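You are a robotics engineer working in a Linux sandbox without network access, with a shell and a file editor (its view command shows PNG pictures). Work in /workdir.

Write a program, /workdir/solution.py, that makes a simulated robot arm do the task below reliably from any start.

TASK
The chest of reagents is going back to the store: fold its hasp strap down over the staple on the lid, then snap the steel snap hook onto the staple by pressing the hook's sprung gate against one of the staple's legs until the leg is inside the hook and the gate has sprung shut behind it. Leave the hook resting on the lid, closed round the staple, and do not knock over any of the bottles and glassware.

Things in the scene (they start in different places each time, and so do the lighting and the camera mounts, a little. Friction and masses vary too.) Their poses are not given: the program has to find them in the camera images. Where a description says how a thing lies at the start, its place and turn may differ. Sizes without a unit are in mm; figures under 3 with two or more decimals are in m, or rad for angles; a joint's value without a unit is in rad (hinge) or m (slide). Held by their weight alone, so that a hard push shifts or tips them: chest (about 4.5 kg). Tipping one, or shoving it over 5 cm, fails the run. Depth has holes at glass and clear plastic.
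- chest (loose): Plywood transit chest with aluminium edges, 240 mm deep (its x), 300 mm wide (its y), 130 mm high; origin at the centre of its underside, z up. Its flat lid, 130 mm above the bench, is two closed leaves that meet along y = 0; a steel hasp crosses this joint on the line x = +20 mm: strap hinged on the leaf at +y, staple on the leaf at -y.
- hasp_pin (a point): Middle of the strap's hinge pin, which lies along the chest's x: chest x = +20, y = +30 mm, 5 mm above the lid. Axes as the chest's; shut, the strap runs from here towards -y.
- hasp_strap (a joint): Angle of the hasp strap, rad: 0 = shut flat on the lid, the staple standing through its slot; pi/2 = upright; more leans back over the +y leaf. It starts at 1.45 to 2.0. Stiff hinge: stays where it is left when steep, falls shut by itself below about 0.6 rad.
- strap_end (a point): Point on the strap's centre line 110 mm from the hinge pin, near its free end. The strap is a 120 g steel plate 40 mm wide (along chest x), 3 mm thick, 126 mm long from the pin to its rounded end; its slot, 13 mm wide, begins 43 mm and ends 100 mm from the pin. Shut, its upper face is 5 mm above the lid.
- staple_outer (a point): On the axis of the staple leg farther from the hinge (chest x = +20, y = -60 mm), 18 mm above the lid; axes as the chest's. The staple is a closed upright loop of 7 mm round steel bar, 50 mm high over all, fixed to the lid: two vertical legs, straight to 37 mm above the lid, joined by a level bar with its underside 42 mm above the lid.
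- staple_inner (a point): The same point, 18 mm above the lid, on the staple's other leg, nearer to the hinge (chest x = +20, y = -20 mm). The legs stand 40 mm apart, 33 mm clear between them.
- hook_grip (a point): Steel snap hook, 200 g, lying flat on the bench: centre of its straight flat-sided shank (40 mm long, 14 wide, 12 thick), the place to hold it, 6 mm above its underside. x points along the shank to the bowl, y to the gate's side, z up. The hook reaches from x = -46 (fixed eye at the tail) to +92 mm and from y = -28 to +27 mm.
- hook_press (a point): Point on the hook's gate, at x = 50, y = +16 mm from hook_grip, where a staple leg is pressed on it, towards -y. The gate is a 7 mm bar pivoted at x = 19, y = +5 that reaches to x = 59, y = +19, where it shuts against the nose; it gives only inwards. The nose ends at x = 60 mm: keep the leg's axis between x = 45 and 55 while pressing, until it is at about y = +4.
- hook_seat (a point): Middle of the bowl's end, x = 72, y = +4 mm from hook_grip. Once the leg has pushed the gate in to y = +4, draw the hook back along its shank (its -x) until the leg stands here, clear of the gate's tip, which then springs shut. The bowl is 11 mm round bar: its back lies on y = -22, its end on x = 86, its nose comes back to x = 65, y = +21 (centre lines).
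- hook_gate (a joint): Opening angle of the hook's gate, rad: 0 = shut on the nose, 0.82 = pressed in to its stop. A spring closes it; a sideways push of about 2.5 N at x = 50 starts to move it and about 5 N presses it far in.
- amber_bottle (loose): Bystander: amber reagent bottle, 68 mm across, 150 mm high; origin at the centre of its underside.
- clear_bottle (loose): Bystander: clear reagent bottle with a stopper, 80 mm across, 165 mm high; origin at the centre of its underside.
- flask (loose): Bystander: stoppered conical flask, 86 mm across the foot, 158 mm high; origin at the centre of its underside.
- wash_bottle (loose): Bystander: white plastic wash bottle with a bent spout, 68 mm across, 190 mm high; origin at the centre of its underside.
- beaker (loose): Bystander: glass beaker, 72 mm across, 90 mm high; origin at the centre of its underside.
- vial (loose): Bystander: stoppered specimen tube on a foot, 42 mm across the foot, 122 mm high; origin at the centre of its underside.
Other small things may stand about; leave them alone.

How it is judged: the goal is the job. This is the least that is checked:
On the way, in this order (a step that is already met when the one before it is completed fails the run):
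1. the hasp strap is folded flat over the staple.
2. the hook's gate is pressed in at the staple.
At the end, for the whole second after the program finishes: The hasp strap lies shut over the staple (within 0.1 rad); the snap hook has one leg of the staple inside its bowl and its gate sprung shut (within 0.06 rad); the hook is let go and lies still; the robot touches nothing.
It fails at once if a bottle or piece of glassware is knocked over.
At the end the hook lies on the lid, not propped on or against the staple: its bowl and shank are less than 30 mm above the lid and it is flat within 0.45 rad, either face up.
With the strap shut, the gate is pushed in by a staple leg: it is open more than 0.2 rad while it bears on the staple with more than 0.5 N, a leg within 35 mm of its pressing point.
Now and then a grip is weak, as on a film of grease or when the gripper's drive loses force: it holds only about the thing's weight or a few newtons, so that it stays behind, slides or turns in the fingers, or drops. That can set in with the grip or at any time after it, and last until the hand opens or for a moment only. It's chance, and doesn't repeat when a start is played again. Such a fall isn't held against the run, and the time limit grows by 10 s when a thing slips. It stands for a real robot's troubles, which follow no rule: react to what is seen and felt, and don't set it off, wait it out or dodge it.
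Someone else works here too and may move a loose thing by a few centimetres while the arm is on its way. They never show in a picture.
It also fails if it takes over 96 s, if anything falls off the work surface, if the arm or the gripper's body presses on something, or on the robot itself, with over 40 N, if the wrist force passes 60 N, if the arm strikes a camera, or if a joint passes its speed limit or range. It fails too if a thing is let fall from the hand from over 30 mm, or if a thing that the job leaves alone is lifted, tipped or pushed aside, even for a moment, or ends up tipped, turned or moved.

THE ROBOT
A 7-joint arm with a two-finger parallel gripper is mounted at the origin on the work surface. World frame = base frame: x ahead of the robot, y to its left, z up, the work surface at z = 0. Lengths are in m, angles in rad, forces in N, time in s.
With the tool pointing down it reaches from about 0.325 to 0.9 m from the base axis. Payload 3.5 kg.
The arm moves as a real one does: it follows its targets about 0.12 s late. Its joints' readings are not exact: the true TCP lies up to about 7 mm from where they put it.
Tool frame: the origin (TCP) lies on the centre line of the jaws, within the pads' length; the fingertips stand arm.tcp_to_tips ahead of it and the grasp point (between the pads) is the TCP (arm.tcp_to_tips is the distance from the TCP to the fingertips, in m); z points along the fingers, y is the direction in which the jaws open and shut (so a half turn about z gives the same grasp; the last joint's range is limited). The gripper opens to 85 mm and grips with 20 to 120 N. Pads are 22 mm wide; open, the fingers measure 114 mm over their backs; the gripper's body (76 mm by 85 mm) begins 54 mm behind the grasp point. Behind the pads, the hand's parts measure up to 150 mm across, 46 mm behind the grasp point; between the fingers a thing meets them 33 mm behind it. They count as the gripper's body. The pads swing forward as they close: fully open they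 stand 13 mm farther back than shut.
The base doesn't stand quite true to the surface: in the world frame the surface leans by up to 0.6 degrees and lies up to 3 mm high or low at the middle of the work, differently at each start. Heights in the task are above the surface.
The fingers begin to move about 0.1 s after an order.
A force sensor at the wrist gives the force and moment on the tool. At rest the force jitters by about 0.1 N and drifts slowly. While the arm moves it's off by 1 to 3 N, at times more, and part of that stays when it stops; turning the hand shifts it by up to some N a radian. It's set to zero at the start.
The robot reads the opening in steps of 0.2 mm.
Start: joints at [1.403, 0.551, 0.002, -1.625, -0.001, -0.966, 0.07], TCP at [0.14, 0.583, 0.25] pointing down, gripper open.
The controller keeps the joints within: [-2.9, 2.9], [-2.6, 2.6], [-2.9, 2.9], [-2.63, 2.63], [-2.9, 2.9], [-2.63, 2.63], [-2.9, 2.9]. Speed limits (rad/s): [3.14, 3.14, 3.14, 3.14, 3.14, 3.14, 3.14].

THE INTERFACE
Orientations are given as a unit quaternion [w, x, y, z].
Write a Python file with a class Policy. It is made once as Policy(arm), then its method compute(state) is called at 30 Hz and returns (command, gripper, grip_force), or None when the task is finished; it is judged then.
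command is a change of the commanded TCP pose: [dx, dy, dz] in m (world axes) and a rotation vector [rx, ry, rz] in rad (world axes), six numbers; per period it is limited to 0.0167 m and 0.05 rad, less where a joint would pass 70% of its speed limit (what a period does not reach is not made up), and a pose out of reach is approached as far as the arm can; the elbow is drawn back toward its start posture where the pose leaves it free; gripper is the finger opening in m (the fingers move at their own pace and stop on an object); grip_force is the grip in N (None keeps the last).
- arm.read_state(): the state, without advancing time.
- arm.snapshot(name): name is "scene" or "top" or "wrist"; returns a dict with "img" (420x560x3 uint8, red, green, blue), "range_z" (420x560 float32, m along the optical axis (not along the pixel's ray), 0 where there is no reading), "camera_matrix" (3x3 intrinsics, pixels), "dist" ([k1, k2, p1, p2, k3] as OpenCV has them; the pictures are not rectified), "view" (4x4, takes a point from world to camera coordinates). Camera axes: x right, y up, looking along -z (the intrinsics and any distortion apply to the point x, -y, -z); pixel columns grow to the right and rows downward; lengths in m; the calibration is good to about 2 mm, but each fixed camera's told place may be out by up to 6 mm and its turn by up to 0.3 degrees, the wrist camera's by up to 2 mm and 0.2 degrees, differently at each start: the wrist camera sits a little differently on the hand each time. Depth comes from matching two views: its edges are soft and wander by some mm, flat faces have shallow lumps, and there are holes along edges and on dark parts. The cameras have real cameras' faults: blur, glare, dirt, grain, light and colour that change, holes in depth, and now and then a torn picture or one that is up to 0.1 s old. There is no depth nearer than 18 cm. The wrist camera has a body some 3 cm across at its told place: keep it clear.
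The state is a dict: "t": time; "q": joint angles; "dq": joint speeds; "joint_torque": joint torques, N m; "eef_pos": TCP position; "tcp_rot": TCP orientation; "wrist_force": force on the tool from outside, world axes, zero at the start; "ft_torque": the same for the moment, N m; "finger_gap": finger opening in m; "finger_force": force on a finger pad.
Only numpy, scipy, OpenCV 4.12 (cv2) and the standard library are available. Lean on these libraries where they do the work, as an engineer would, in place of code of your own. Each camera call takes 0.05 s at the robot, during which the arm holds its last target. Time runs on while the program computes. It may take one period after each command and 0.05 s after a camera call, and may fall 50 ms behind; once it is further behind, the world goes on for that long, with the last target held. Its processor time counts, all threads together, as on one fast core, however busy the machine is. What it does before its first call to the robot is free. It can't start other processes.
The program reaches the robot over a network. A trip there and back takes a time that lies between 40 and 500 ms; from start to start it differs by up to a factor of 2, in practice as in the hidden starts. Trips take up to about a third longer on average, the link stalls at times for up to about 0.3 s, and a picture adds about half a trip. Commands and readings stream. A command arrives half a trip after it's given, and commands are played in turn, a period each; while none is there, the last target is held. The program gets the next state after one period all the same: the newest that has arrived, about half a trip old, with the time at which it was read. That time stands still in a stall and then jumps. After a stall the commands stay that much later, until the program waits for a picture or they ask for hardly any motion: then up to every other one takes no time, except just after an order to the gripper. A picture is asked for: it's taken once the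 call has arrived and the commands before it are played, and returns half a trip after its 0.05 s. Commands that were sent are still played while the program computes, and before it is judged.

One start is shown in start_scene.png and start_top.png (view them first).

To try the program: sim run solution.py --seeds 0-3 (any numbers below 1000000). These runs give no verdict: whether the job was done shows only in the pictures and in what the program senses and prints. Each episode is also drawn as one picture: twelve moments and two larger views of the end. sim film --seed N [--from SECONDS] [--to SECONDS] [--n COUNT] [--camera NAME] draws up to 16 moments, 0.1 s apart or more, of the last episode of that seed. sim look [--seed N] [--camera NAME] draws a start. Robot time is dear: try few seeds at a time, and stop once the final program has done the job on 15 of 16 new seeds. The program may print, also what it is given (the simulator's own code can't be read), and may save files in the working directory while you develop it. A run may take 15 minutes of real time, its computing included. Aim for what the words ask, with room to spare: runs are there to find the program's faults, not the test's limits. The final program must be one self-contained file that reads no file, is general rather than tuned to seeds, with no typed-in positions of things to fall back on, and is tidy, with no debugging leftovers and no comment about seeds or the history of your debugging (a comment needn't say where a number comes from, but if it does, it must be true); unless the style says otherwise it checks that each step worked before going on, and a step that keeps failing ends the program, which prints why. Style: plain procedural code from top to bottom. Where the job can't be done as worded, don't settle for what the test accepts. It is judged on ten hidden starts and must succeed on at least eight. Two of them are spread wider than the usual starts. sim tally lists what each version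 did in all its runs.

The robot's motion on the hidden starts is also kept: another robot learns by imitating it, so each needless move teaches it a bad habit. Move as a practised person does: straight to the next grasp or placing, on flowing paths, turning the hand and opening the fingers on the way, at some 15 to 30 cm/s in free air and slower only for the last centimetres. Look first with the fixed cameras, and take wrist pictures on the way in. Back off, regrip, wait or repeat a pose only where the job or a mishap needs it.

View /workdir/start_scene.png

View /workdir/start_top.png

```bash
cd /workdir; ls -la; sim --help; sim run --help; sim look --help; sim film --help; nproc; python3 -c "import numpy,scipy,cv2;print(numpy.__version__,scipy.__version__,cv2.__version__)"; python3 -c "import matplotlib"
```

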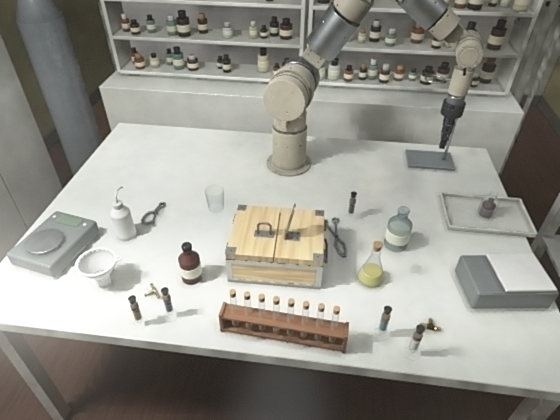

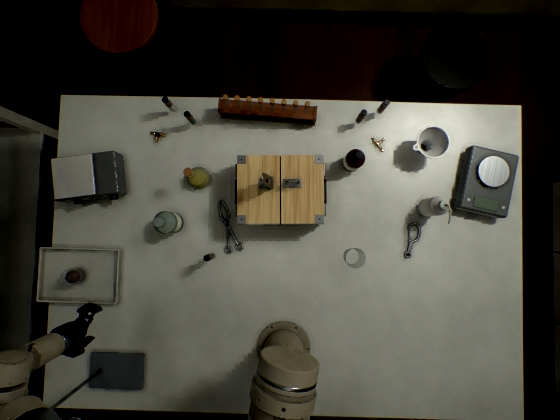

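```text
total 552
drwxr-xr-x  3 agent agent   4096 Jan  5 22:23 .
drwxr-xr-x 23 root  root    4096 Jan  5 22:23 ..
drwxr-xr-x  2 agent agent   4096 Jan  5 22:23 pics
-rw-r--r--  1 agent agent 310266 Jan  1  1970 start_scene.png
-rw-r--r--  1 agent agent 238099 Jan  1  1970 start_top.png
usage: sim [-h] {run,look,film,tally} ...

positional arguments:
  {run,look,film,tally}

options:
  -h, --help            show this help message and exit
usage: sim run [-h] [--seeds SEEDS] [--film] program

positional arguments:
  program

options:
  -h, --help     show this help message and exit
  --seeds SEEDS
  --film
usage: sim look [-h] [--seed SEED] [--camera CAMERA]

options:
  -h, --help       show this help message and exit
  --seed SEED
  --camera CAMERA
usage: sim film [-h] [--seed SEED] [--from START] [--to STOP] [--n N]
                [--camera CAMERA]

options:
  -h, --help       show this help message and exit
  --seed SEED
  --from START
  --to STOP
  --n N
  --camera CAMERA
4
2.3.5 1.16.1 4.12.0
Traceback (most recent call last):
  File "<string>", line 1, in <module>
    import matplotlib
ModuleNotFoundError: No module named 'matplotlib'
```

```bash
cd /workdir; mkdir -p data; cat > grab.py <<'E'
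import numpy as np, pickle, time, os
class Policy:
    def __init__(s, arm):
        s.arm=arm
        print([a for a in dir(arm) if not a.startswith('_')], arm.tcp_to_tips)
    def compute(s, st):
        d={'st':st}
        for n in ['top','scene','wrist']:
            d[n]=s.arm.snapshot(n); print(n, s.arm.read_state()['t'])
        k=len([f for f in os.listdir('data') if f.startswith('s')])
        name='data/s_%d.pkl'%int(time.time()*1000)
        pickle.dump(d,open(name,'wb')); print(name)
        print(st)
        for n in ['top','scene','wrist']: print(n,d[n].keys(),d[n]['camera_matrix'],d[n]['dist'],np.linalg.inv(d[n]['view']))
        return None
E
time sim run grab.py --seeds 0; ls data pics; sim look --seed 1; sim tally
```

```text
seed 0: ran (1.93 s)
  peaks (forces smoothed over 0.04 s; joint_speed as a share of its limit): {'wrist_N': 0.16, 'joint_speed': 0.0}
  printed:
    ['Unreachable', 'read_state', 'snapshot', 'tcp_to_tips'] 0.019
    top 0.1583
    scene 0.3833
    wrist 0.5833
    data/s_1799187866193.pkl
    {'t': 0.0, 'q': array([ 1.40282925e+00,  5.51421964e-01,  3.33090262e-03, -1.62456597e+00,
            1.18842046e-04, -9.65586817e-01,  7.03104429e-02]), 'dq': array([-0.00320029, -0.00037087, -0.00247637,  0.00011758,  0.00064241,
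            0.00202322, -0.00045243]), 'joint_torque': array([-2.54974974e-01, -7.01651000e+01, -5.88453840e+00,  1.88789331e+01,
           -1.25672093e+00, -8.80042101e-02,  4.00373986e-02]), 'eef_pos': array([0.13901427, 0.58375209, 0.25009757]), 'tcp_rot': array([-6.88611491e-04,  7.85174478e-01,  6.19273922e-01, -6.12278134e-04]), 'wrist_force': array([0., 0., 0.]), 'ft_torque': array([-0.00202214, -0.001308  , -0.00304162]), 'finger_force': 0.0, 'finger_gap': 0.08535999999999999}
    top dict_keys(['img', 'range_z', 'camera_matrix', 'dist', 'view']) [[342.5275    0.      281.66125]
     [  0.      342.1425  211.5825 ]
     [  0.        0.        1.     ]] [-0.05175  0.06278  0.00049  0.00097 -0.02126] [[-0.0073509   0.99672043 -0.08058753  0.43071072]
     [-0.99996704 -0.00760474 -0.00284346 -0.00607402]
     [-0.00344699  0.08056397  0.99674348  1.29782234]
     [ 0.          0.          0.          1.        ]]
    scene dict_keys(['img', 'range_z', 'camera_matrix', 'dist', 'view']) [[429.33333333   0.         273.9       ]
     [  0.         429.33333333 209.73333333]
     [  0.           0.           1.        ]] [0.0123 0.     0.     0.     0.    ] [[-0.13978515 -0.64955082  0.74735791  1.59791152]
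     [ 0.99010442 -0.10112999  0.09729319  0.15662184]
     [ 0.01238343  0.75356251  0.65725961  1.1148544 ]
     [ 0.          0.          0.          1.        ]]
    wrist dict_keys(['img', 'range_z', 'camera_matrix', 'dist', 'view']) [[344.28625   0.      277.84625]
     [  0.      343.76125 206.6825 ]
     [  0.        0.        1.     ]] [-0.05395  0.05936 -0.00029  0.0005  -0.01968] [[ 0.97292714  0.22122421  0.06687769  0.14180071]
     [-0.231108    0.93299795  0.27586939  0.65817089]
     [-0.00136776 -0.28385678  0.95886571  0.37354953]
     [ 0.          0.          0.          1.        ]]
1 run
data:
s_1799187866193.pkl

pics:
picture: /workdir/pics/look_1.png
version 1, grab.py: 1 runs, on seeds 0; peak wrist force 0 N, highest fall 0 mm, largest shift of a thing to be left alone 0 mm
The program as it stands hasn't run.

real	0m5.457s
user	0m0.015s
sys	0m0.011s
```

```bash
cd /workdir; mv data/s_*.pkl data/start_0.pkl; sed -i '/print(st)/d;/camera_matrix/d;/dir(arm)/d' grab.py; for s in 1 2 3 4 5 6 7 8 9 10 11; do sim run grab.py --seeds $s | grep -E "seed|wrist "; mv data/s_*.pkl data/start_$s.pkl; done
cat > mont.py <<'E'
import pickle,cv2,numpy as np
for cam in ['top','scene']:
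    ims=[pickle.load(open(f'data/start_{s}.pkl','rb'))[cam]['img'][:,:,::-1] for s in range(12)]
    cv2.imwrite(f'pics/m_{cam}.png',np.vstack([np.hstack(ims[i:i+3]) for i in range(0,12,3)]))
E
python3 mont.py
```

View /workdir/pics/m_top.png

View /workdir/pics/m_scene.png

```text
seed 1: ran (2.13 s)
    wrist 0.7083
seed 2: ran (2.09 s)
    wrist 0.7333
seed 3: ran (1.94 s)
    wrist 0.5917
seed 4: ran (1.86 s)
    wrist 0.5167
seed 5: ran (2.07 s)
    wrist 0.7083
seed 6: ran (1.92 s)
    wrist 0.5667
seed 7: ran (2.18 s)
    wrist 0.8
seed 8: ran (2.03 s)
    wrist 0.675
seed 9: ran (2.11 s)
    wrist 0.725
seed 10: ran (2.0 s)
    wrist 0.6417
seed 11: ran (1.96 s)
    wrist 0.6167
```

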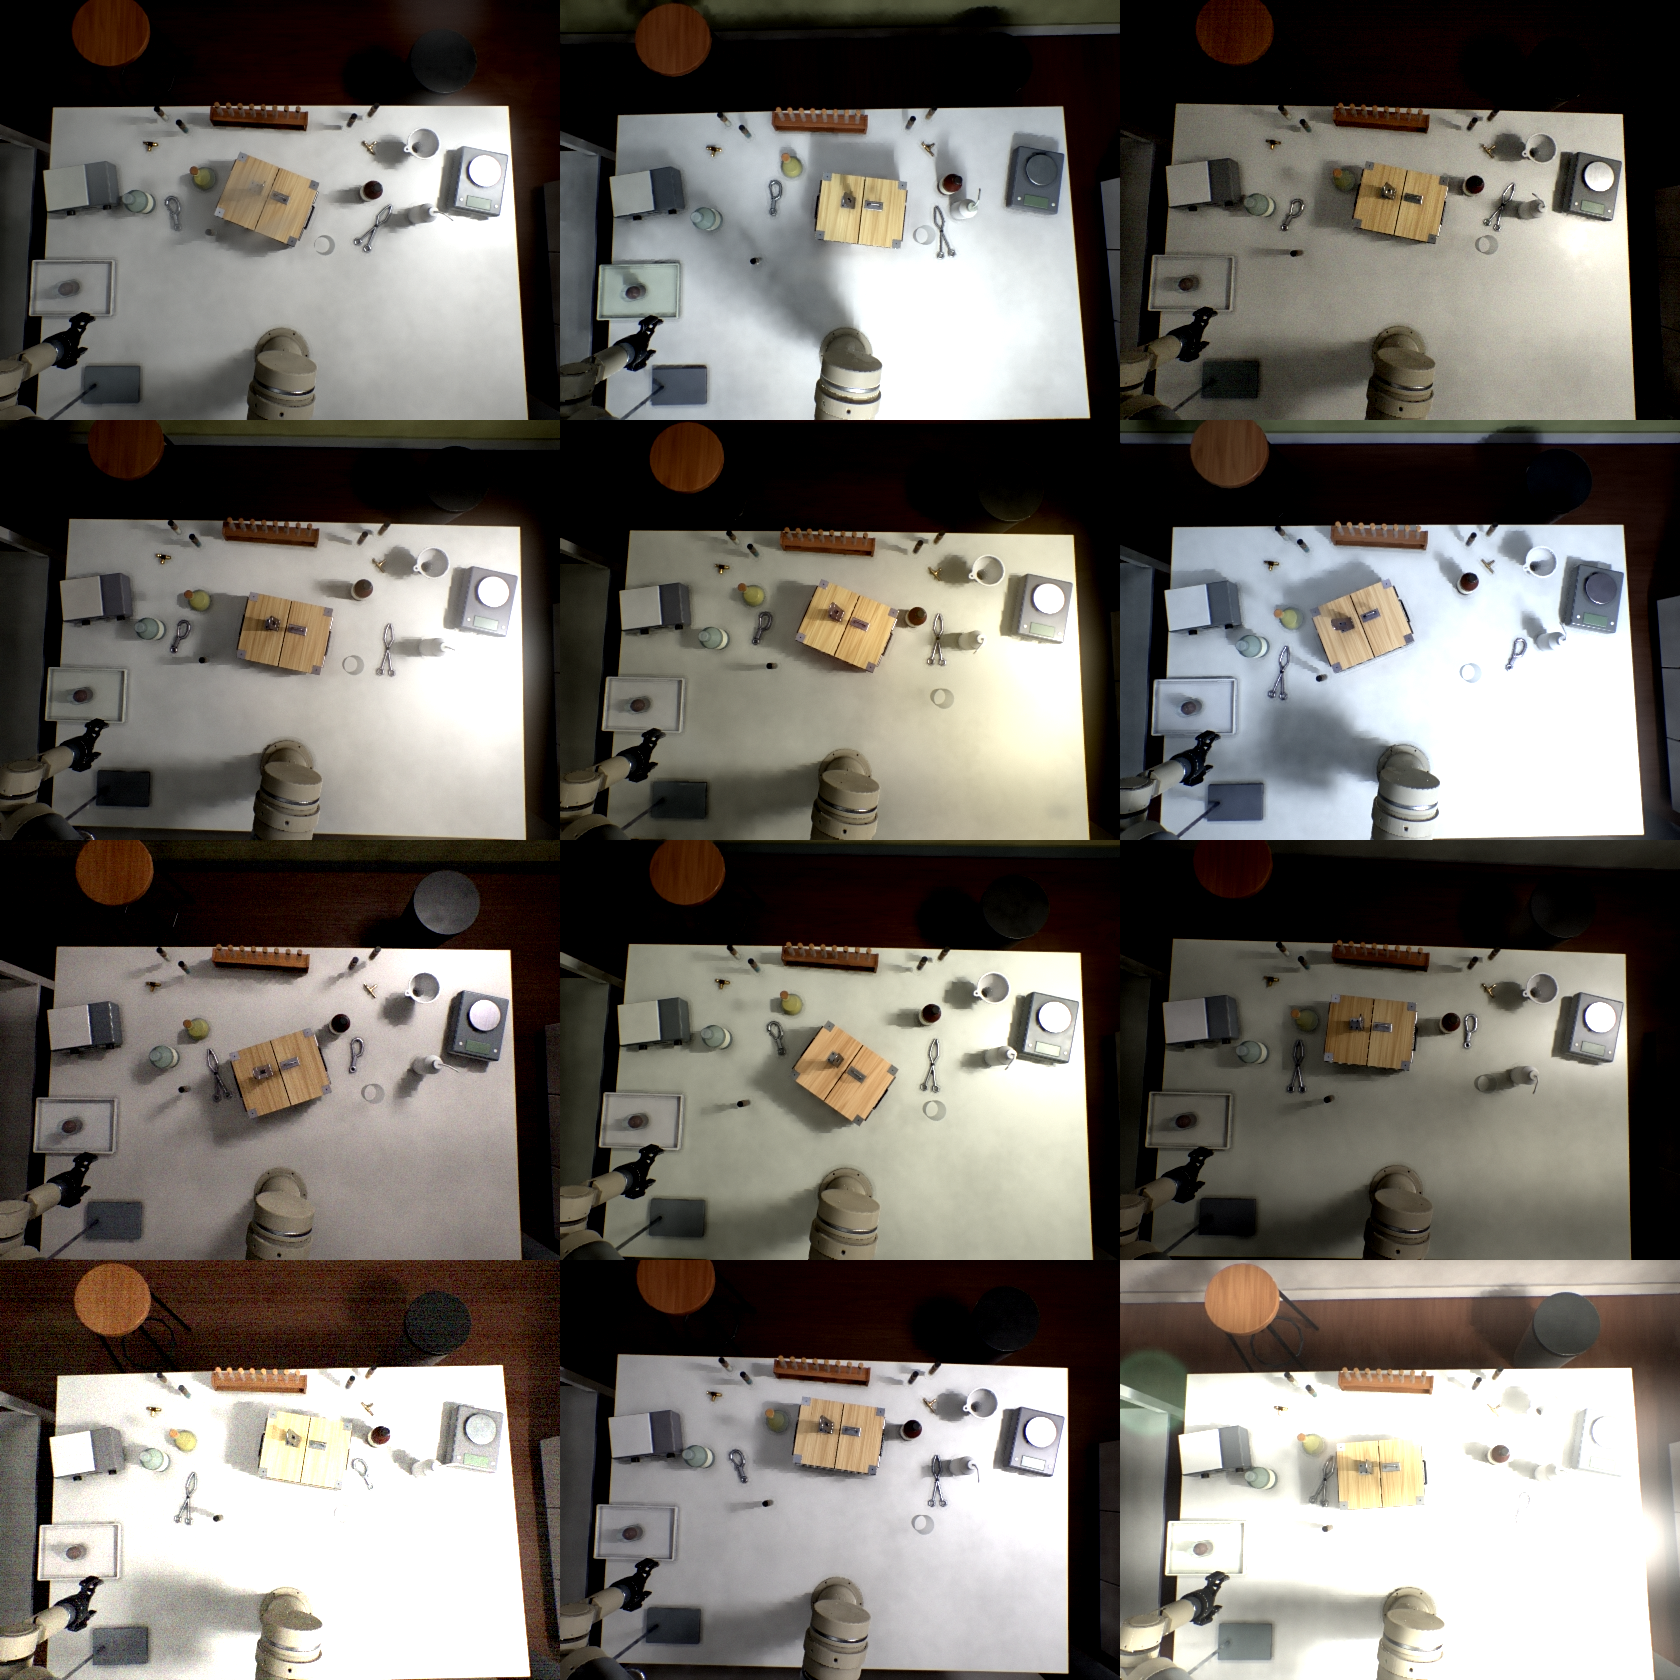

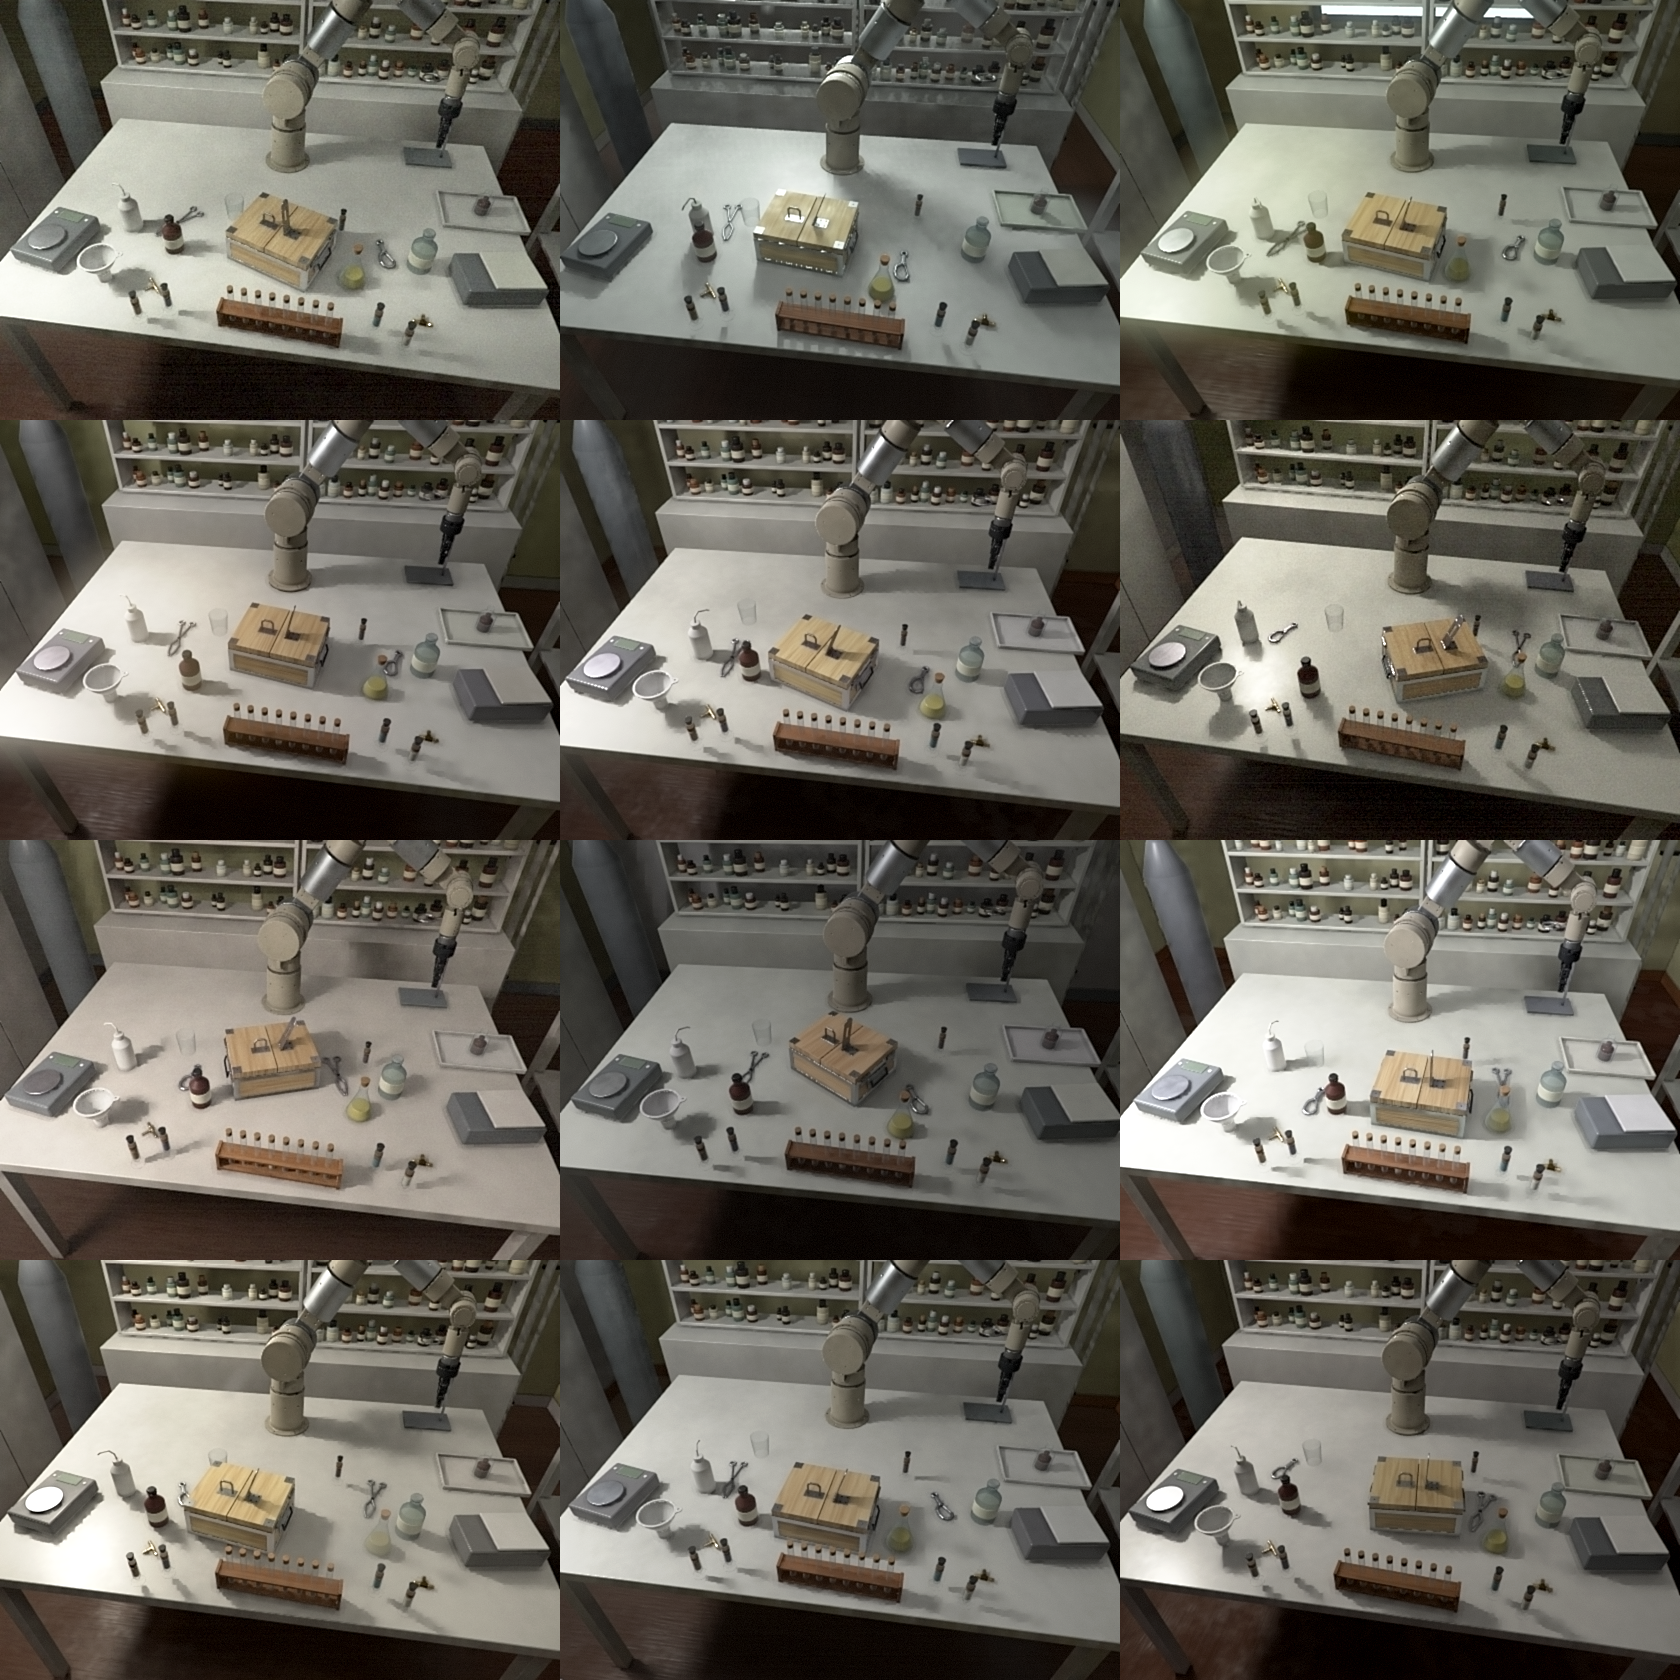

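```bash
cd /workdir; cat > util.py <<'E'
import pickle,cv2,numpy as np
from scipy.spatial.transform import Rotation as Rot
def load(n): return pickle.load(open(f'data/{n}.pkl','rb'))
def project(s,P):
    P=np.asarray(P,float); c=P@s['view'][:3,:3].T+s['view'][:3,3]
    z=-c[...,2]; x=c[...,0]/z; y=-c[...,1]/z
    k1,k2,p1,p2,k3=s['dist']; r=x*x+y*y; f=1+r*(k1+r*(k2+r*k3))
    xd=x*f+2*p1*x*y+p2*(r+2*x*x); yd=y*f+p1*(r+2*y*y)+2*p2*x*y
    K=s['camera_matrix']; return K[0,0]*xd+K[0,2],K[1,1]*yd+K[1,2],z
def cloud(s):
    v,u=np.mgrid[:420,:560]
    n=cv2.undistortPoints(np.stack([u,v],-1).reshape(-1,1,2).astype(np.float32),s['camera_matrix'],np.array(s['dist'])).reshape(420,560,2)
    z=s['range_z']; c=np.stack([n[...,0]*z,-n[...,1]*z,-z],-1)
    T=np.linalg.inv(s['view']); P=c@T[:3,:3].T+T[:3,3]; P[z<=0]=np.nan; return P
def col(z,a,b):
    im=cv2.applyColorMap(np.clip(np.nan_to_num((z-a)/(b-a)*255),0,255).astype(np.uint8),cv2.COLORMAP_TURBO); im[np.isnan(z)]=0; return im
E
cat > v.py <<'E'
from util import *
rows=[]
for s in [0,9,11]:
    d=load(f'start_{s}')
    for cam,(a,b,c,e) in [('top',(130,290,110,470)),('scene',(160,320,90,450))]:
        P=cloud(d[cam]); 
        r=[d[cam]['img'][:,:,::-1],col(P[...,2],-.015,.025),col(P[...,2],0,.27)]
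        rows.append(np.hstack([cv2.resize(x[a:b,c:e],None,fx=1.7,fy=1.7) for x in r]))
cv2.imwrite('pics/a.png',np.vstack(rows))
cv2.imwrite('pics/b.png',np.hstack([load(f'start_{s}')['wrist']['img'][:,:,::-1] for s in (0,1,2)]))
for s in range(12):
    d=load(f'start_{s}'); st=d['st']; R=Rot.from_quat(st['tcp_rot'],scalar_first=True).as_matrix()
    T=np.linalg.inv(d['wrist']['view']); print((R.T@(T[:3,3]-st['eef_pos'])).round(4),(R.T@-T[:3,2]).round(3))
print(R)
E
python3 v.py
```

View /workdir/pics/a.png

View /workdir/pics/b.png

```text
[ 0.073  -0.0149 -0.1234] [-0.284  0.001  0.959]
[ 0.073  -0.0148 -0.1234] [-0.284  0.001  0.959]
[ 0.073  -0.0149 -0.1234] [-0.284  0.001  0.959]
[ 0.073  -0.0149 -0.1234] [-0.284  0.001  0.959]
[ 0.073  -0.0148 -0.1234] [-0.284  0.001  0.959]
[ 0.073  -0.0149 -0.1234] [-0.284  0.001  0.959]
[ 0.073  -0.0149 -0.1234] [-0.284  0.001  0.959]
[ 0.073  -0.0148 -0.1234] [-0.284  0.001  0.959]
[ 0.073  -0.0148 -0.1234] [-0.284  0.001  0.959]
[ 0.073  -0.0148 -0.1234] [-0.284  0.001  0.959]
[ 0.073  -0.0148 -0.1234] [-0.284  0.001  0.959]
[ 0.073  -0.0148 -0.1234] [-0.284  0.001  0.959]
[[ 0.2330927   0.97244927 -0.00319595]
 [ 0.97241449 -0.23311166 -0.00830723]
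 [-0.00882337 -0.00117143 -0.99996039]]
```

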